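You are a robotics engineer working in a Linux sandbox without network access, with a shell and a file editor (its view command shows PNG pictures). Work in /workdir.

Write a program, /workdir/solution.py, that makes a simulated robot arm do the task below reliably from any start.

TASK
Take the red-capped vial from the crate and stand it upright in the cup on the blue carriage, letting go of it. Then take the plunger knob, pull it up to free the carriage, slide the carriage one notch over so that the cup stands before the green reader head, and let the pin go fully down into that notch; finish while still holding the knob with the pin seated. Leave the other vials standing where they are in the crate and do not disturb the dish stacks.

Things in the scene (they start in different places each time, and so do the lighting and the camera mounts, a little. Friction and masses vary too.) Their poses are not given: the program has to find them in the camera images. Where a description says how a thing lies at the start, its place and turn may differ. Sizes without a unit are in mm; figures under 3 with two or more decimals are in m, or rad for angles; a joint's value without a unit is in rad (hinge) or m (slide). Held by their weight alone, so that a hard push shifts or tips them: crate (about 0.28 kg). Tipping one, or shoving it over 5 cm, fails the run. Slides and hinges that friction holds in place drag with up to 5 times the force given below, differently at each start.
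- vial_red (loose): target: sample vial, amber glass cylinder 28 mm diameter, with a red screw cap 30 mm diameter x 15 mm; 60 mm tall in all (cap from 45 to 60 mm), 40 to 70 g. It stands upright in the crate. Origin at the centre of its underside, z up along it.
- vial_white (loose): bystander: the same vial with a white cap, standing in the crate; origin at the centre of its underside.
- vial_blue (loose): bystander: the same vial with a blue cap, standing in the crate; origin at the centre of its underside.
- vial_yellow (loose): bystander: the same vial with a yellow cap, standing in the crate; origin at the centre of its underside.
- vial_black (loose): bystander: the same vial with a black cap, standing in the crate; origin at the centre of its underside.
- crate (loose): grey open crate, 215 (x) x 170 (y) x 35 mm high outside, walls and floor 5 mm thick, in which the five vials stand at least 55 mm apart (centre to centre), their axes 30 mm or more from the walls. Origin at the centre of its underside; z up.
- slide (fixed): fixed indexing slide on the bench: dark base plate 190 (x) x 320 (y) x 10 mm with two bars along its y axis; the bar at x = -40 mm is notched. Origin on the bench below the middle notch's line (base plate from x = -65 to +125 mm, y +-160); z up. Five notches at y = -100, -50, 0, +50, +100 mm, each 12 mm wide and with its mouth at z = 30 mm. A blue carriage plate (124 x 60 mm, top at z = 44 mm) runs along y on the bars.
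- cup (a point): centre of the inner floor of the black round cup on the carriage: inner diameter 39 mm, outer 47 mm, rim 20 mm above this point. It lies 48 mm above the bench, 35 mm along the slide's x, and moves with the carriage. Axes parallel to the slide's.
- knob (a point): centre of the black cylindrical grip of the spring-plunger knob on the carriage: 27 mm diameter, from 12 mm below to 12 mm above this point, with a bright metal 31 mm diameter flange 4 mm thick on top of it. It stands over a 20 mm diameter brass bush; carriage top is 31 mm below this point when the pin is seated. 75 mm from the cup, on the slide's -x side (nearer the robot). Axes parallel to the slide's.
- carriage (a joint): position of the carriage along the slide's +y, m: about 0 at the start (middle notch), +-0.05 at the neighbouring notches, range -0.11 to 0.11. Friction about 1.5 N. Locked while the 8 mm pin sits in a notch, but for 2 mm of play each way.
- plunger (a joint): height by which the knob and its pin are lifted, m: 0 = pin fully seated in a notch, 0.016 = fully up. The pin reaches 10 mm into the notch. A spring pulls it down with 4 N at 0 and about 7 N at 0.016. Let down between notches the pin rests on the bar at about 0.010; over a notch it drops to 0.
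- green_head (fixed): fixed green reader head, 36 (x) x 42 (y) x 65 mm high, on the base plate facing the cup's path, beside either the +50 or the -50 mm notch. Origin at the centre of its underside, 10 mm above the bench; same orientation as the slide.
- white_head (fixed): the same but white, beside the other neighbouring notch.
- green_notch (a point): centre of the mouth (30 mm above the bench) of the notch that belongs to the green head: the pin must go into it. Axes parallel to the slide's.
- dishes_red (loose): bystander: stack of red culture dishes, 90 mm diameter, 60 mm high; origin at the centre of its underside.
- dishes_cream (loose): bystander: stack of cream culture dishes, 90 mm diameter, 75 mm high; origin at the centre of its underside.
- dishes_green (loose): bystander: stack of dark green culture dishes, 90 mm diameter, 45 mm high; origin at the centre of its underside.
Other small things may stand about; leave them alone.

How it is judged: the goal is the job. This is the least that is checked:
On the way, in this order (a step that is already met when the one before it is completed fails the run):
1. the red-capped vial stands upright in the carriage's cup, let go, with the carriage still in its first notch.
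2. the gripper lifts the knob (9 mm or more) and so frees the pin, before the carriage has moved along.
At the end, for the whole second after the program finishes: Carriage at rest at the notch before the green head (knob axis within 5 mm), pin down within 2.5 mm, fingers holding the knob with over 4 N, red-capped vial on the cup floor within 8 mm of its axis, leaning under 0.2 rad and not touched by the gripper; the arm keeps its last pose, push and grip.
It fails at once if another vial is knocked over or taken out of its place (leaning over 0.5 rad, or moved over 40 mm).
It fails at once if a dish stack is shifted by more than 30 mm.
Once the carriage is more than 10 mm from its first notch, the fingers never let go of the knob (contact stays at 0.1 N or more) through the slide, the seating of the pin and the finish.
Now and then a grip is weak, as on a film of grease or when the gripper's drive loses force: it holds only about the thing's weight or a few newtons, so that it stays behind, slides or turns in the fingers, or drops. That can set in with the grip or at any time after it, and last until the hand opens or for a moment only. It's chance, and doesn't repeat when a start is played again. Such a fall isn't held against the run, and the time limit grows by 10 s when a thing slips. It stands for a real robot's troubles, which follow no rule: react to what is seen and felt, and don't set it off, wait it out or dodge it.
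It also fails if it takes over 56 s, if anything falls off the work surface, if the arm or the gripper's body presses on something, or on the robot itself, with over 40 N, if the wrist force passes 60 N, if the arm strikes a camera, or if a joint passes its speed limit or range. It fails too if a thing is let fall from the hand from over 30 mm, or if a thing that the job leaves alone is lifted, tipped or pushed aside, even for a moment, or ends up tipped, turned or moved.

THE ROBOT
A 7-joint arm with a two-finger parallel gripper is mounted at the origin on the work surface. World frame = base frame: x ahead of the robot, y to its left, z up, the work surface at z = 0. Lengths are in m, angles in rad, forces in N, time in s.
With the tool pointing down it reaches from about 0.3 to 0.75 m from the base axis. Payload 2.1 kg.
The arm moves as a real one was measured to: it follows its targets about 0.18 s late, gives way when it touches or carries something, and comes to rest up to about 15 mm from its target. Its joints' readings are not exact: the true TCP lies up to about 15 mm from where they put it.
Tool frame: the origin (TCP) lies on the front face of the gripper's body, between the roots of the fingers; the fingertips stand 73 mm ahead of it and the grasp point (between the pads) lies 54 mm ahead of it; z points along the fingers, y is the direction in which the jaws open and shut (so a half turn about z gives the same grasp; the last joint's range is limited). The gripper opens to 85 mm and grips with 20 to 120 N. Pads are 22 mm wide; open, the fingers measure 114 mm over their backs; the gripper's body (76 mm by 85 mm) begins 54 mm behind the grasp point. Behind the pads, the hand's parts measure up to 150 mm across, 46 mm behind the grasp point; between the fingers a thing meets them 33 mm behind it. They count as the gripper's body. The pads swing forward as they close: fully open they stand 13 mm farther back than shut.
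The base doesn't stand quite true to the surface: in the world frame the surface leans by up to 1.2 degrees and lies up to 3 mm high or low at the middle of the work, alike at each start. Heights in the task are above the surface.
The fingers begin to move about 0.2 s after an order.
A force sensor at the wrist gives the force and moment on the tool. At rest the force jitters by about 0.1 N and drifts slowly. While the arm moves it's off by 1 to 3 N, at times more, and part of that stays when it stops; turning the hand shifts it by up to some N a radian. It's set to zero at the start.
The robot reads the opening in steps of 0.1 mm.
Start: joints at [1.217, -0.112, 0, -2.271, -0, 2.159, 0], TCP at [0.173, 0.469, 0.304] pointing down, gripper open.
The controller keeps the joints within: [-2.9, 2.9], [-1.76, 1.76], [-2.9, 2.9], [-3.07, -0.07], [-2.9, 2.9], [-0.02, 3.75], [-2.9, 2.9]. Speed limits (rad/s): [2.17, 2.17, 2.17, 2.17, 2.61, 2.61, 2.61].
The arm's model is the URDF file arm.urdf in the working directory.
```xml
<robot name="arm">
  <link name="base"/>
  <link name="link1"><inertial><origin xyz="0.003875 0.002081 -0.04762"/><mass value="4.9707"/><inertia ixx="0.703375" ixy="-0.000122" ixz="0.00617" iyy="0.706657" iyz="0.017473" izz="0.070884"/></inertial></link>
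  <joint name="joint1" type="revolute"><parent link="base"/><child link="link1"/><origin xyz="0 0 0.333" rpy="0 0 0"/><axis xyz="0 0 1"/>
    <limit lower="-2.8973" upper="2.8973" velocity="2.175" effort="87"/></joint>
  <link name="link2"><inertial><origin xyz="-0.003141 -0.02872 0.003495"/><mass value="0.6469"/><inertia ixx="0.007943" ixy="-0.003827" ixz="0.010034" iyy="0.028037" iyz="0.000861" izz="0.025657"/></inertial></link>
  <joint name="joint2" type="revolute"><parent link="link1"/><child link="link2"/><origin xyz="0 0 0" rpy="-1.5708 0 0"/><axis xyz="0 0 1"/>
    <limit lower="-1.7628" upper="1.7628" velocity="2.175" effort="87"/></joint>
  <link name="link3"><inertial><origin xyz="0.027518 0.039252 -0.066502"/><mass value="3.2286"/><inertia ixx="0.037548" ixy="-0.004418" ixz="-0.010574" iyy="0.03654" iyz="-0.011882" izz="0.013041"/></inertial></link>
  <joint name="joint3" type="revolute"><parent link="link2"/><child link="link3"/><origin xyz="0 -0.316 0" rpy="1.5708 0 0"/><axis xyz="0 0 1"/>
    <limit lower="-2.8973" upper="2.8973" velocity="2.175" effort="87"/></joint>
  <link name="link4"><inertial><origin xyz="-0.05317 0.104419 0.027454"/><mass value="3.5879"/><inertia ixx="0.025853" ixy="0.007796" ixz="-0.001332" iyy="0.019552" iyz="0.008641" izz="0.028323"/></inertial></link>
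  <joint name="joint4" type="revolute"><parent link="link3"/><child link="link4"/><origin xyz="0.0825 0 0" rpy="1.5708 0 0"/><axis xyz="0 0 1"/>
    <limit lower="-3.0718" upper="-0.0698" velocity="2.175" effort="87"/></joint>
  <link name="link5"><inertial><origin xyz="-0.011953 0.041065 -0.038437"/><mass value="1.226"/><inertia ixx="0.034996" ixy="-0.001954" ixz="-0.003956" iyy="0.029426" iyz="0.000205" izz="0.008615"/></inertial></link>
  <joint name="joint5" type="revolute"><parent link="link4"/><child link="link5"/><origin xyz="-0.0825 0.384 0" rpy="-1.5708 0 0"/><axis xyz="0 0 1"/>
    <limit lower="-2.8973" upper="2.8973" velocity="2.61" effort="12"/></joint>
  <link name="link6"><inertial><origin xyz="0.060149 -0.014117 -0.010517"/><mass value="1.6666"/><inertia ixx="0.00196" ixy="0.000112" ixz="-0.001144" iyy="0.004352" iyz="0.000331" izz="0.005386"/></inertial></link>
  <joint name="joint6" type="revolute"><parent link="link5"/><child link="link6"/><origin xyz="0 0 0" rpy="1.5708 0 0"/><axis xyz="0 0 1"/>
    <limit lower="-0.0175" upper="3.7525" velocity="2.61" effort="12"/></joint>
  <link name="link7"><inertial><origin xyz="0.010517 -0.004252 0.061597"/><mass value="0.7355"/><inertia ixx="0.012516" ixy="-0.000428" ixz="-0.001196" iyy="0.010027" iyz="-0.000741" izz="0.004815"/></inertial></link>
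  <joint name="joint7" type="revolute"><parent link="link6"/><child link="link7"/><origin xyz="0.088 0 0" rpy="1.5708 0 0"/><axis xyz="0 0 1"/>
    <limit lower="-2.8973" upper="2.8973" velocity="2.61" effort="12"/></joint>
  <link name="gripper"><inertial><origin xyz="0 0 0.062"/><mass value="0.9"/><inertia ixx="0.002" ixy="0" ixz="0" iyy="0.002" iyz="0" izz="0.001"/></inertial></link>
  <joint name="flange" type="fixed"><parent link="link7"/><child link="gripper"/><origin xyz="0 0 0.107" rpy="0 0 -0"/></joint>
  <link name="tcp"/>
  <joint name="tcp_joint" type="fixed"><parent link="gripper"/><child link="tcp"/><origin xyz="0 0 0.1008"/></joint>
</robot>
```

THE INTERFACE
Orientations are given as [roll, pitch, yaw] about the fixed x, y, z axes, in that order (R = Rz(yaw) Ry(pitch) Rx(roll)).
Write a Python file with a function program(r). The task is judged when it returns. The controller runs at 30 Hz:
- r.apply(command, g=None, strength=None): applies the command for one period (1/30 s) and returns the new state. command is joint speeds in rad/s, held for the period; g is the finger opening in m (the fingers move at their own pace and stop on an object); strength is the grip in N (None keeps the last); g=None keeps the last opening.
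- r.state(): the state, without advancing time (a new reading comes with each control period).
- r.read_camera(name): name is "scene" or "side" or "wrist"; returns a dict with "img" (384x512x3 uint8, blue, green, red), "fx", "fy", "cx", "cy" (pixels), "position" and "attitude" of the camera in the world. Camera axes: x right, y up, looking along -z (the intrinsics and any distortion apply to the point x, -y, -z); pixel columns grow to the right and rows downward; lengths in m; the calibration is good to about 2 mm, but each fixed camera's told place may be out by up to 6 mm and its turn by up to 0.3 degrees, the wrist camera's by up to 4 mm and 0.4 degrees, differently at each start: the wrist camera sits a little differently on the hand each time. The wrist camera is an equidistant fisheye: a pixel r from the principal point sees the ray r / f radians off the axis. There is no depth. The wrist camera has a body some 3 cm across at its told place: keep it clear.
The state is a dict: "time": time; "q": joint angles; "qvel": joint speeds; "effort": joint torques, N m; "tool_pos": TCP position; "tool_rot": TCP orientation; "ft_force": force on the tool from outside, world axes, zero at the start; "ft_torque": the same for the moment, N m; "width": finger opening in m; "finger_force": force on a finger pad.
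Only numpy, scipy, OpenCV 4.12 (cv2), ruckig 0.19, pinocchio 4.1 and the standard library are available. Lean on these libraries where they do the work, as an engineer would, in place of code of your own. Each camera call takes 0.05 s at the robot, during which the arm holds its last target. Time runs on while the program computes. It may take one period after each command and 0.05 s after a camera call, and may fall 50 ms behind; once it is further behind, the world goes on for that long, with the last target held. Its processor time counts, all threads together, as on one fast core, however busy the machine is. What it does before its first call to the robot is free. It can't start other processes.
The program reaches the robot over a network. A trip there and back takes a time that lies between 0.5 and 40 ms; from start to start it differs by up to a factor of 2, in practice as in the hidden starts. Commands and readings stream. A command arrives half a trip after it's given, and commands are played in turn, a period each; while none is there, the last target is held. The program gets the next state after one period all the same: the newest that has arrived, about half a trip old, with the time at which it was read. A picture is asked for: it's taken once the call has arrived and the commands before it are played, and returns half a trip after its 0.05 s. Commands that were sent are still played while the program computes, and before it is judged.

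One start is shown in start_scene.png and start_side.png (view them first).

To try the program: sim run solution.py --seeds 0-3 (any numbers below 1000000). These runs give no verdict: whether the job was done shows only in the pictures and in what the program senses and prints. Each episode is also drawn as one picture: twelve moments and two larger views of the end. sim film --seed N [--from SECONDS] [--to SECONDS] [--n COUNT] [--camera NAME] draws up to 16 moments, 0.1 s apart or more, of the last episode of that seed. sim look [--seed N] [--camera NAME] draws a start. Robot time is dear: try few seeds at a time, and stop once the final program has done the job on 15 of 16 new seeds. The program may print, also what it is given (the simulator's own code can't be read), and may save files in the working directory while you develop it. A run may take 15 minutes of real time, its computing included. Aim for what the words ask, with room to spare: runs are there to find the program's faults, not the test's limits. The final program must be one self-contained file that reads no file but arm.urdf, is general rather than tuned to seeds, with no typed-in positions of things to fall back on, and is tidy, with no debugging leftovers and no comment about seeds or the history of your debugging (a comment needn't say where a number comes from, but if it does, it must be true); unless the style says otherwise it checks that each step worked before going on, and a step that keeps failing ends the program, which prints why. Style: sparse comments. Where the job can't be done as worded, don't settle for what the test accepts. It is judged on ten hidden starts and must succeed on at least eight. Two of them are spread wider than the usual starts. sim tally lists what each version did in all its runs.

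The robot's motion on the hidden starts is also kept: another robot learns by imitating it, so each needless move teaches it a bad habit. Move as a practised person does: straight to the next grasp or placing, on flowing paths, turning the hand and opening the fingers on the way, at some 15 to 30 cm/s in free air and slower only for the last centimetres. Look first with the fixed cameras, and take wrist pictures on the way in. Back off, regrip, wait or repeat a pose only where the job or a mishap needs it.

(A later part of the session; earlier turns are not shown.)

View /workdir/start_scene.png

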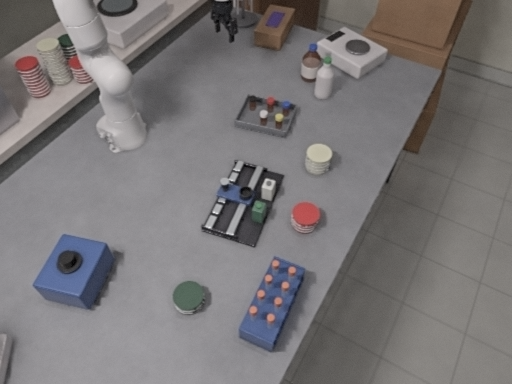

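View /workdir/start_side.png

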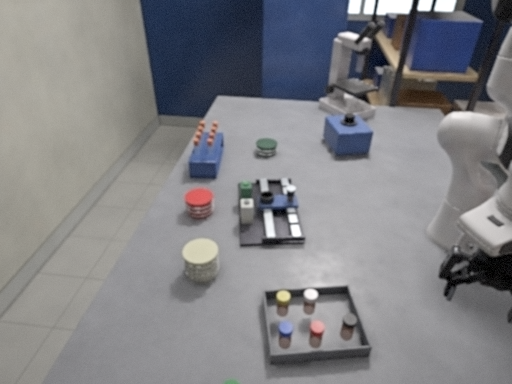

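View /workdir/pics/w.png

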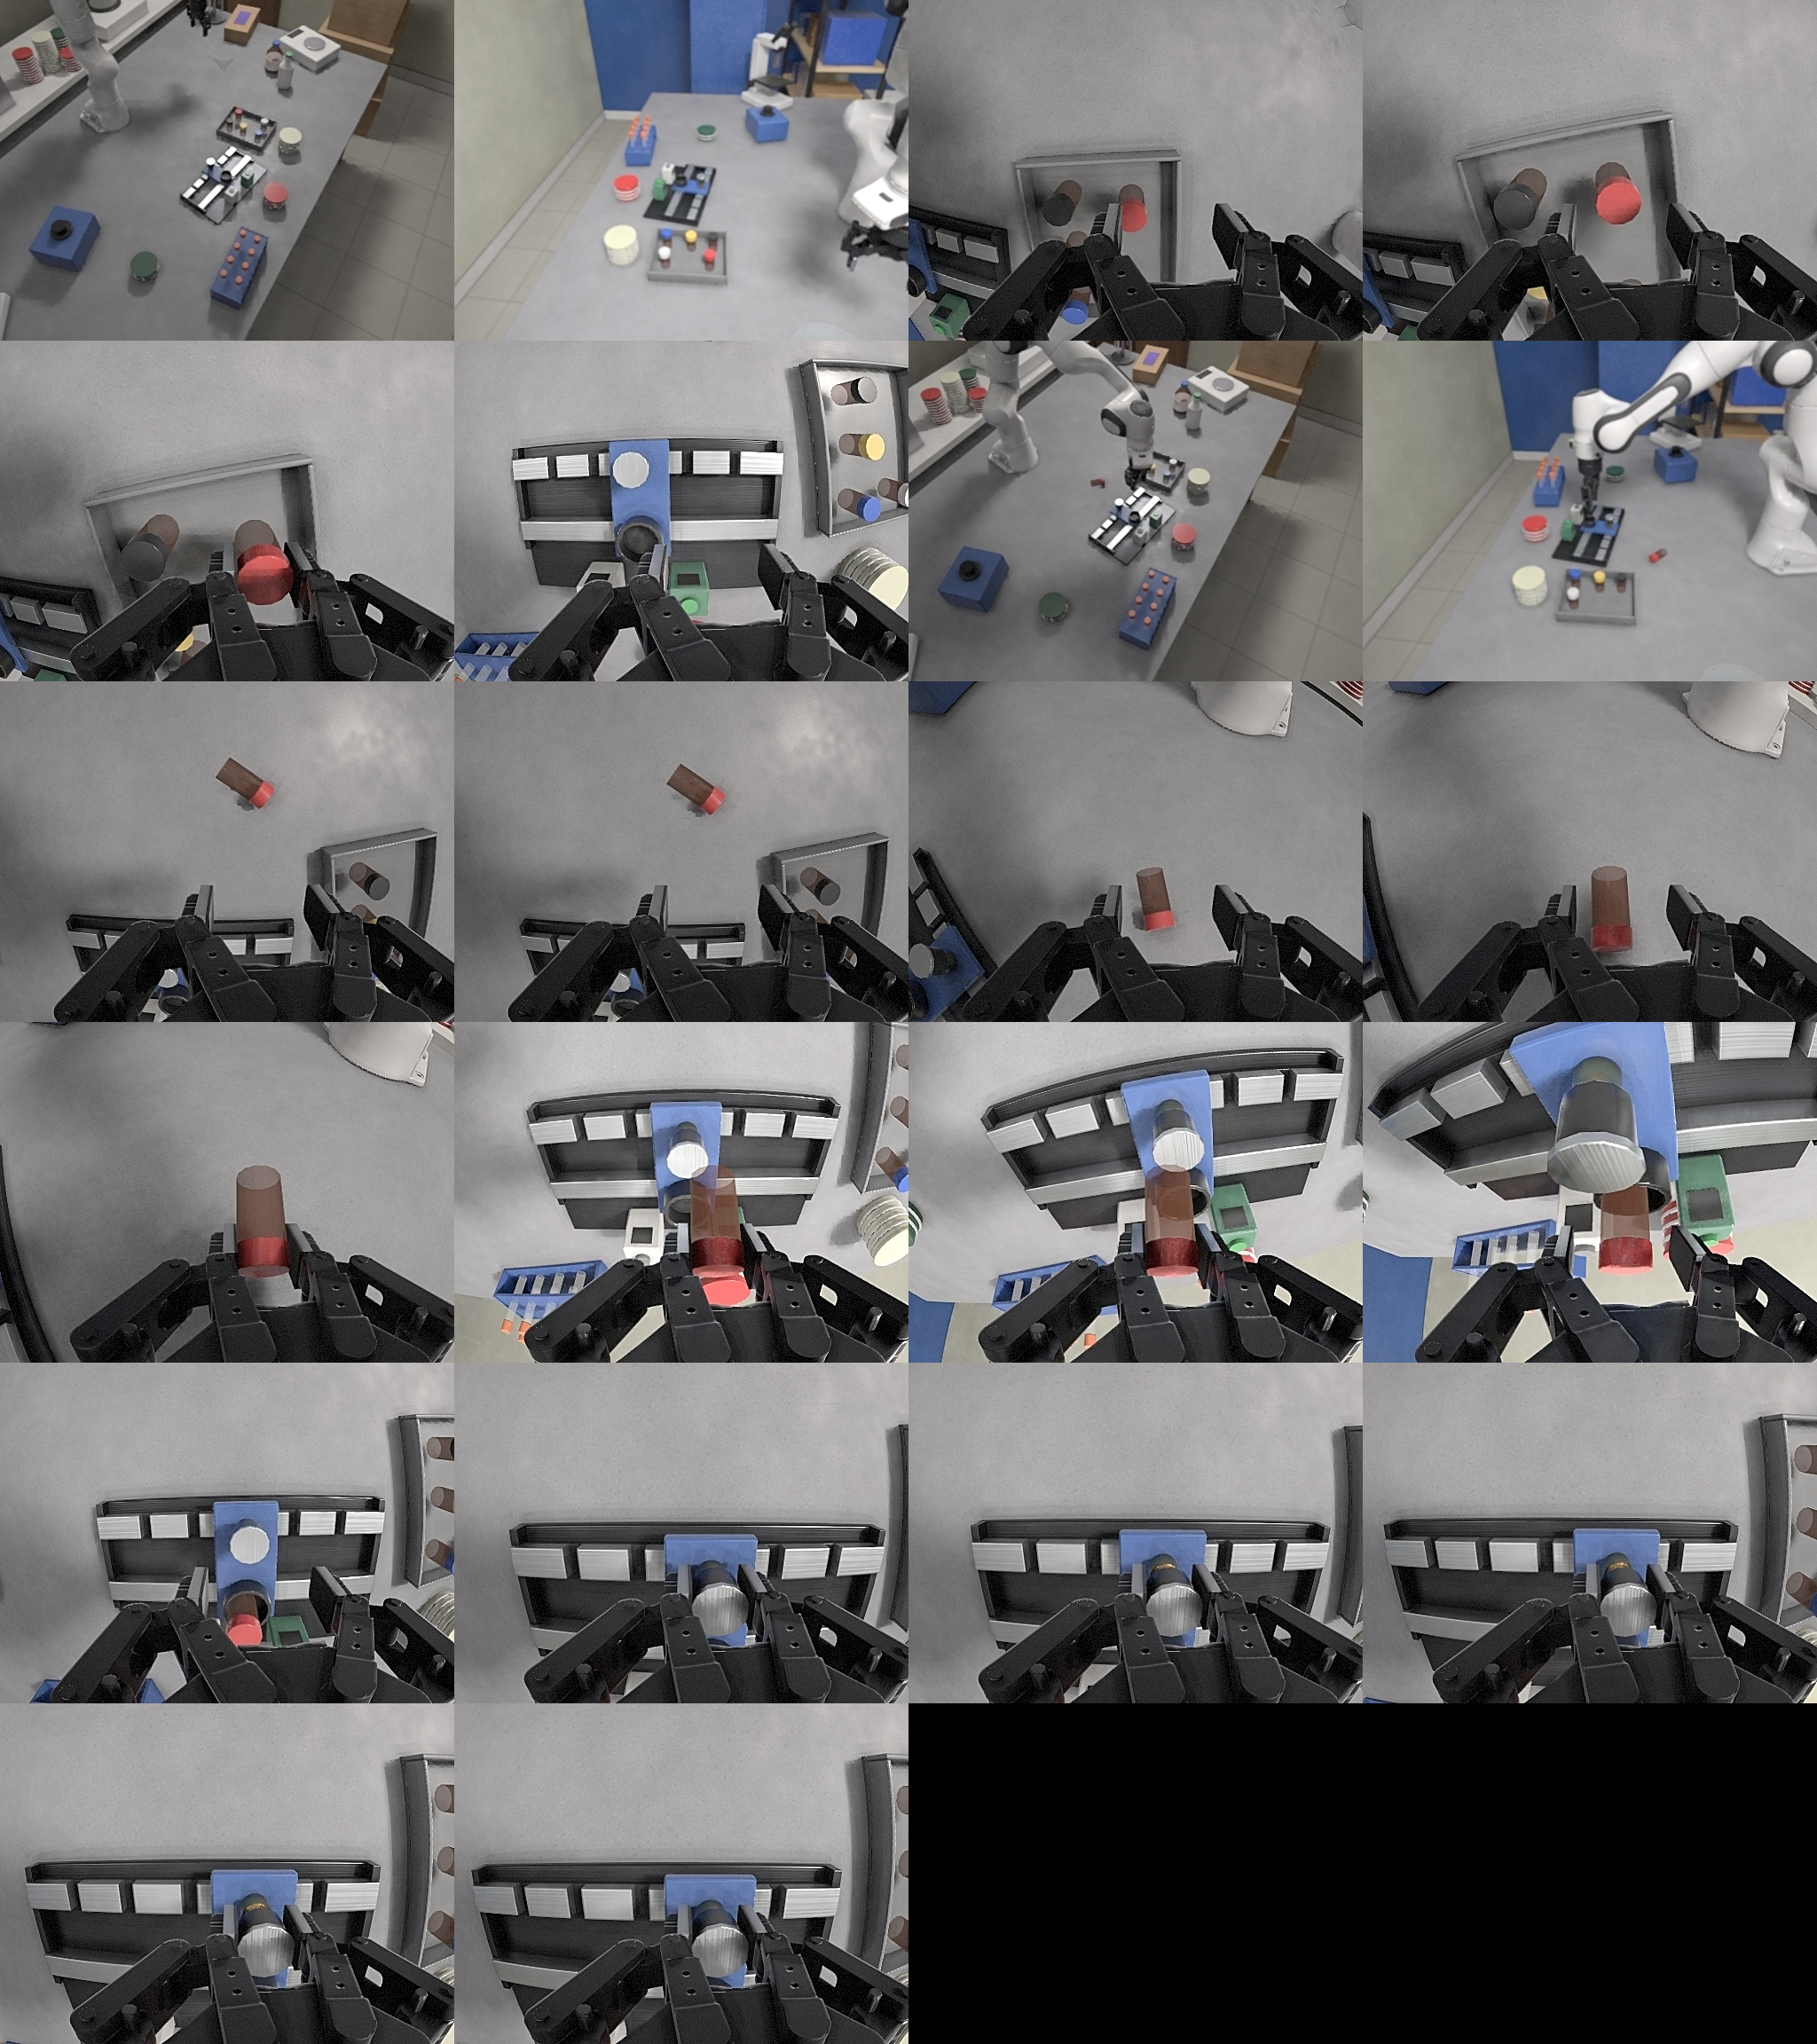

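```bash
cd /workdir; cat > t5.py <<'E'
import pickle,numpy as np,pinocchio as pin
np.set_printoptions(precision=2,suppress=True,linewidth=200)
M=pin.buildModelFromUrdf('arm.urdf');D=M.createData();F=M.getFrameId('tcp')
for s in pickle.load(open('data/r_5126.pkl','rb'))['log'][::8]:
    if 8<s['time']<21:print('%.1f'%s['time'],s['q'],s['ref'][3:],np.abs(s['cmd']).max().round(2),np.linalg.svd(pin.computeFrameJacobian(M,D,s['q'],F,pin.LOCAL_WORLD_ALIGNED))[1][-1].round(3))
E
python3 t5.py
```

```text
8.3 [ 0.6  -0.29 -0.45 -2.61 -0.17  2.34  0.41] [ 0.    0.   -0.12] 0.04 0.184
8.7 [ 0.6  -0.29 -0.44 -2.61 -0.17  2.33  0.41] [ 0.    0.03 -0.09] 1.06 0.184
9.0 [ 0.64 -0.2  -0.48 -2.54 -0.1   2.23  0.22] [0.   0.19 0.1 ] 0.94 0.183
9.2 [ 0.69 -0.04 -0.49 -2.41 -0.04  2.06 -0.02] [0.   0.38 0.34] 0.55 0.189
9.5 [ 0.72  0.12 -0.45 -2.28 -0.06  1.91 -0.19] [0.   0.57 0.57] 0.5 0.196
9.8 [ 0.78  0.26 -0.39 -2.17 -0.17  1.74 -0.32] [0.   0.77 0.82] 0.34 0.199
10.1 [ 0.79  0.32 -0.38 -2.15 -0.2   1.71 -0.35] [0.   0.8  0.84] 0.16 0.199
10.4 [ 0.79  0.38 -0.37 -2.16 -0.19  1.77 -0.34] [0.   0.8  0.84] 0.34 0.2
10.7 [ 0.78  0.47 -0.36 -2.16 -0.16  1.86 -0.34] [0.   0.8  0.84] 0.27 0.2
11.0 [ 0.77  0.51 -0.36 -2.16 -0.15  1.91 -0.34] [0.   0.8  0.84] 0.24 0.201
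11.2 [ 0.77  0.53 -0.35 -2.16 -0.15  1.92 -0.34] [0.   0.8  0.85] 0.07 0.2
11.5 [ 0.77  0.56 -0.35 -2.15 -0.15  1.93 -0.34] [0.   0.8  0.85] 0.43 0.2
11.8 [ 0.77  0.55 -0.35 -2.15 -0.15  1.93 -0.34] [0.   0.8  0.85] 0.18 0.2
12.0 [ 0.77  0.55 -0.35 -2.14 -0.15  1.93 -0.34] [0.   0.8  0.85] 0.45 0.2
12.3 [ 0.77  0.51 -0.35 -2.15 -0.15  1.9  -0.34] [0.   0.8  0.85] 0.34 0.2
12.6 [ 0.79  0.37 -0.37 -2.16 -0.19  1.78 -0.34] [0.   0.8  0.85] 0.18 0.2
12.9 [ 0.79  0.32 -0.38 -2.16 -0.2   1.73 -0.34] [-0.    0.77  0.82] 0.72 0.2
13.2 [ 0.74  0.23 -0.43 -2.17 -0.17  1.77 -0.35] [-0.    0.61  0.68] 0.46 0.196
13.4 [ 0.7   0.13 -0.49 -2.2  -0.13  1.85 -0.33] [-0.    0.42  0.54] 0.87 0.191
13.7 [ 0.65  0.05 -0.53 -2.26 -0.09  2.02 -0.29] [-0.    0.23  0.4 ] 1.02 0.184
14.0 [ 0.62 -0.01 -0.57 -2.34 -0.06  2.22 -0.23] [-0.01  0.05  0.26] 1.11 0.172
14.2 [ 0.59 -0.05 -0.59 -2.43 -0.04  2.45 -0.14] [-0.01 -0.14  0.12] 1.16 0.151
14.5 [ 0.57 -0.06 -0.59 -2.51 -0.06  2.71 -0.01] [-0.01 -0.33 -0.03] 1.26 0.117
14.8 [ 0.53 -0.   -0.59 -2.57 -0.21  2.99  0.26] [-0.01 -0.54 -0.19] 1.83 0.07
15.1 [ 0.58  0.07 -0.7  -2.55 -0.61  3.12  0.73] [-0.02 -0.74 -0.31] 1.52 0.05
15.4 [ 0.84  0.36 -1.04 -2.52 -0.67  3.31  1.  ] [-0.03 -0.79 -0.35] 1.52 0.086
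15.7 [ 1.02  0.67 -1.21 -2.5  -0.67  3.51  1.25] [-0.03 -0.81 -0.35] 1.36 0.146
16.0 [ 1.16  0.92 -1.31 -2.46 -0.68  3.63  1.46] [-0.04 -0.82 -0.35] 0.24 0.163
16.2 [ 1.17  0.92 -1.33 -2.45 -0.7   3.65  1.47] [-0.04 -0.82 -0.35] 0.15 0.16
16.5 [ 1.17  0.91 -1.33 -2.45 -0.7   3.65  1.47] [-0.04 -0.82 -0.35] 0.09 0.16
16.8 [ 1.16  0.9  -1.32 -2.45 -0.7   3.65  1.47] [-0.04 -0.82 -0.35] 0.07 0.16
17.0 [ 1.16  0.89 -1.32 -2.45 -0.7   3.66  1.46] [-0.04 -0.82 -0.35] 0.05 0.16
17.3 [ 1.15  0.89 -1.31 -2.45 -0.7   3.66  1.45] [-0.04 -0.82 -0.35] 0.29 0.161
17.6 [ 1.13  0.91 -1.26 -2.46 -0.63  3.66  1.42] [-0.04 -0.82 -0.35] 0.27 0.171
17.8 [ 1.11  0.92 -1.23 -2.46 -0.58  3.66  1.39] [-0.04 -0.82 -0.35] 0.23 0.178
18.1 [ 1.11  0.92 -1.22 -2.46 -0.55  3.66  1.37] [-0.06 -0.82 -0.37] 0.08 0.181
18.4 [ 1.11  0.92 -1.22 -2.46 -0.55  3.66  1.37] [-0.06 -0.82 -0.37] 0.87 0.181
18.7 [ 1.12  0.89 -1.25 -2.46 -0.58  3.65  1.37] [-0.06 -0.82 -0.37] 0.4 0.175
19.0 [ 1.18  0.77 -1.32 -2.48 -0.65  3.57  1.35] [-0.06 -0.81 -0.36] 1.44 0.157
19.2 [ 1.15  0.6  -1.33 -2.48 -0.79  3.48  1.29] [-0.05 -0.67 -0.31] 1.52 0.129
19.5 [ 0.89  0.29 -1.08 -2.46 -0.9   3.25  1.14] [-0.04 -0.48 -0.26] 1.83 0.068
19.8 [ 0.6   0.14 -0.73 -2.45 -0.55  3.06  0.73] [-0.03 -0.3  -0.21] 1.83 0.069
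20.0 [ 0.43  0.12 -0.5  -2.35 -0.13  2.67  0.27] [-0.02 -0.11 -0.16] 0.52 0.148
20.4 [ 0.34  0.14 -0.41 -2.23  0.06  2.34  0.01] [-0.02  0.01 -0.11] 0.56 0.188
20.6 [ 0.34  0.15 -0.41 -2.23  0.07  2.35 -0.01] [-0.02  0.   -0.11] 0.7 0.189
20.9 [ 0.33  0.21 -0.4  -2.24  0.11  2.42 -0.05] [-0.02 -0.   -0.11] 0.54 0.189
```

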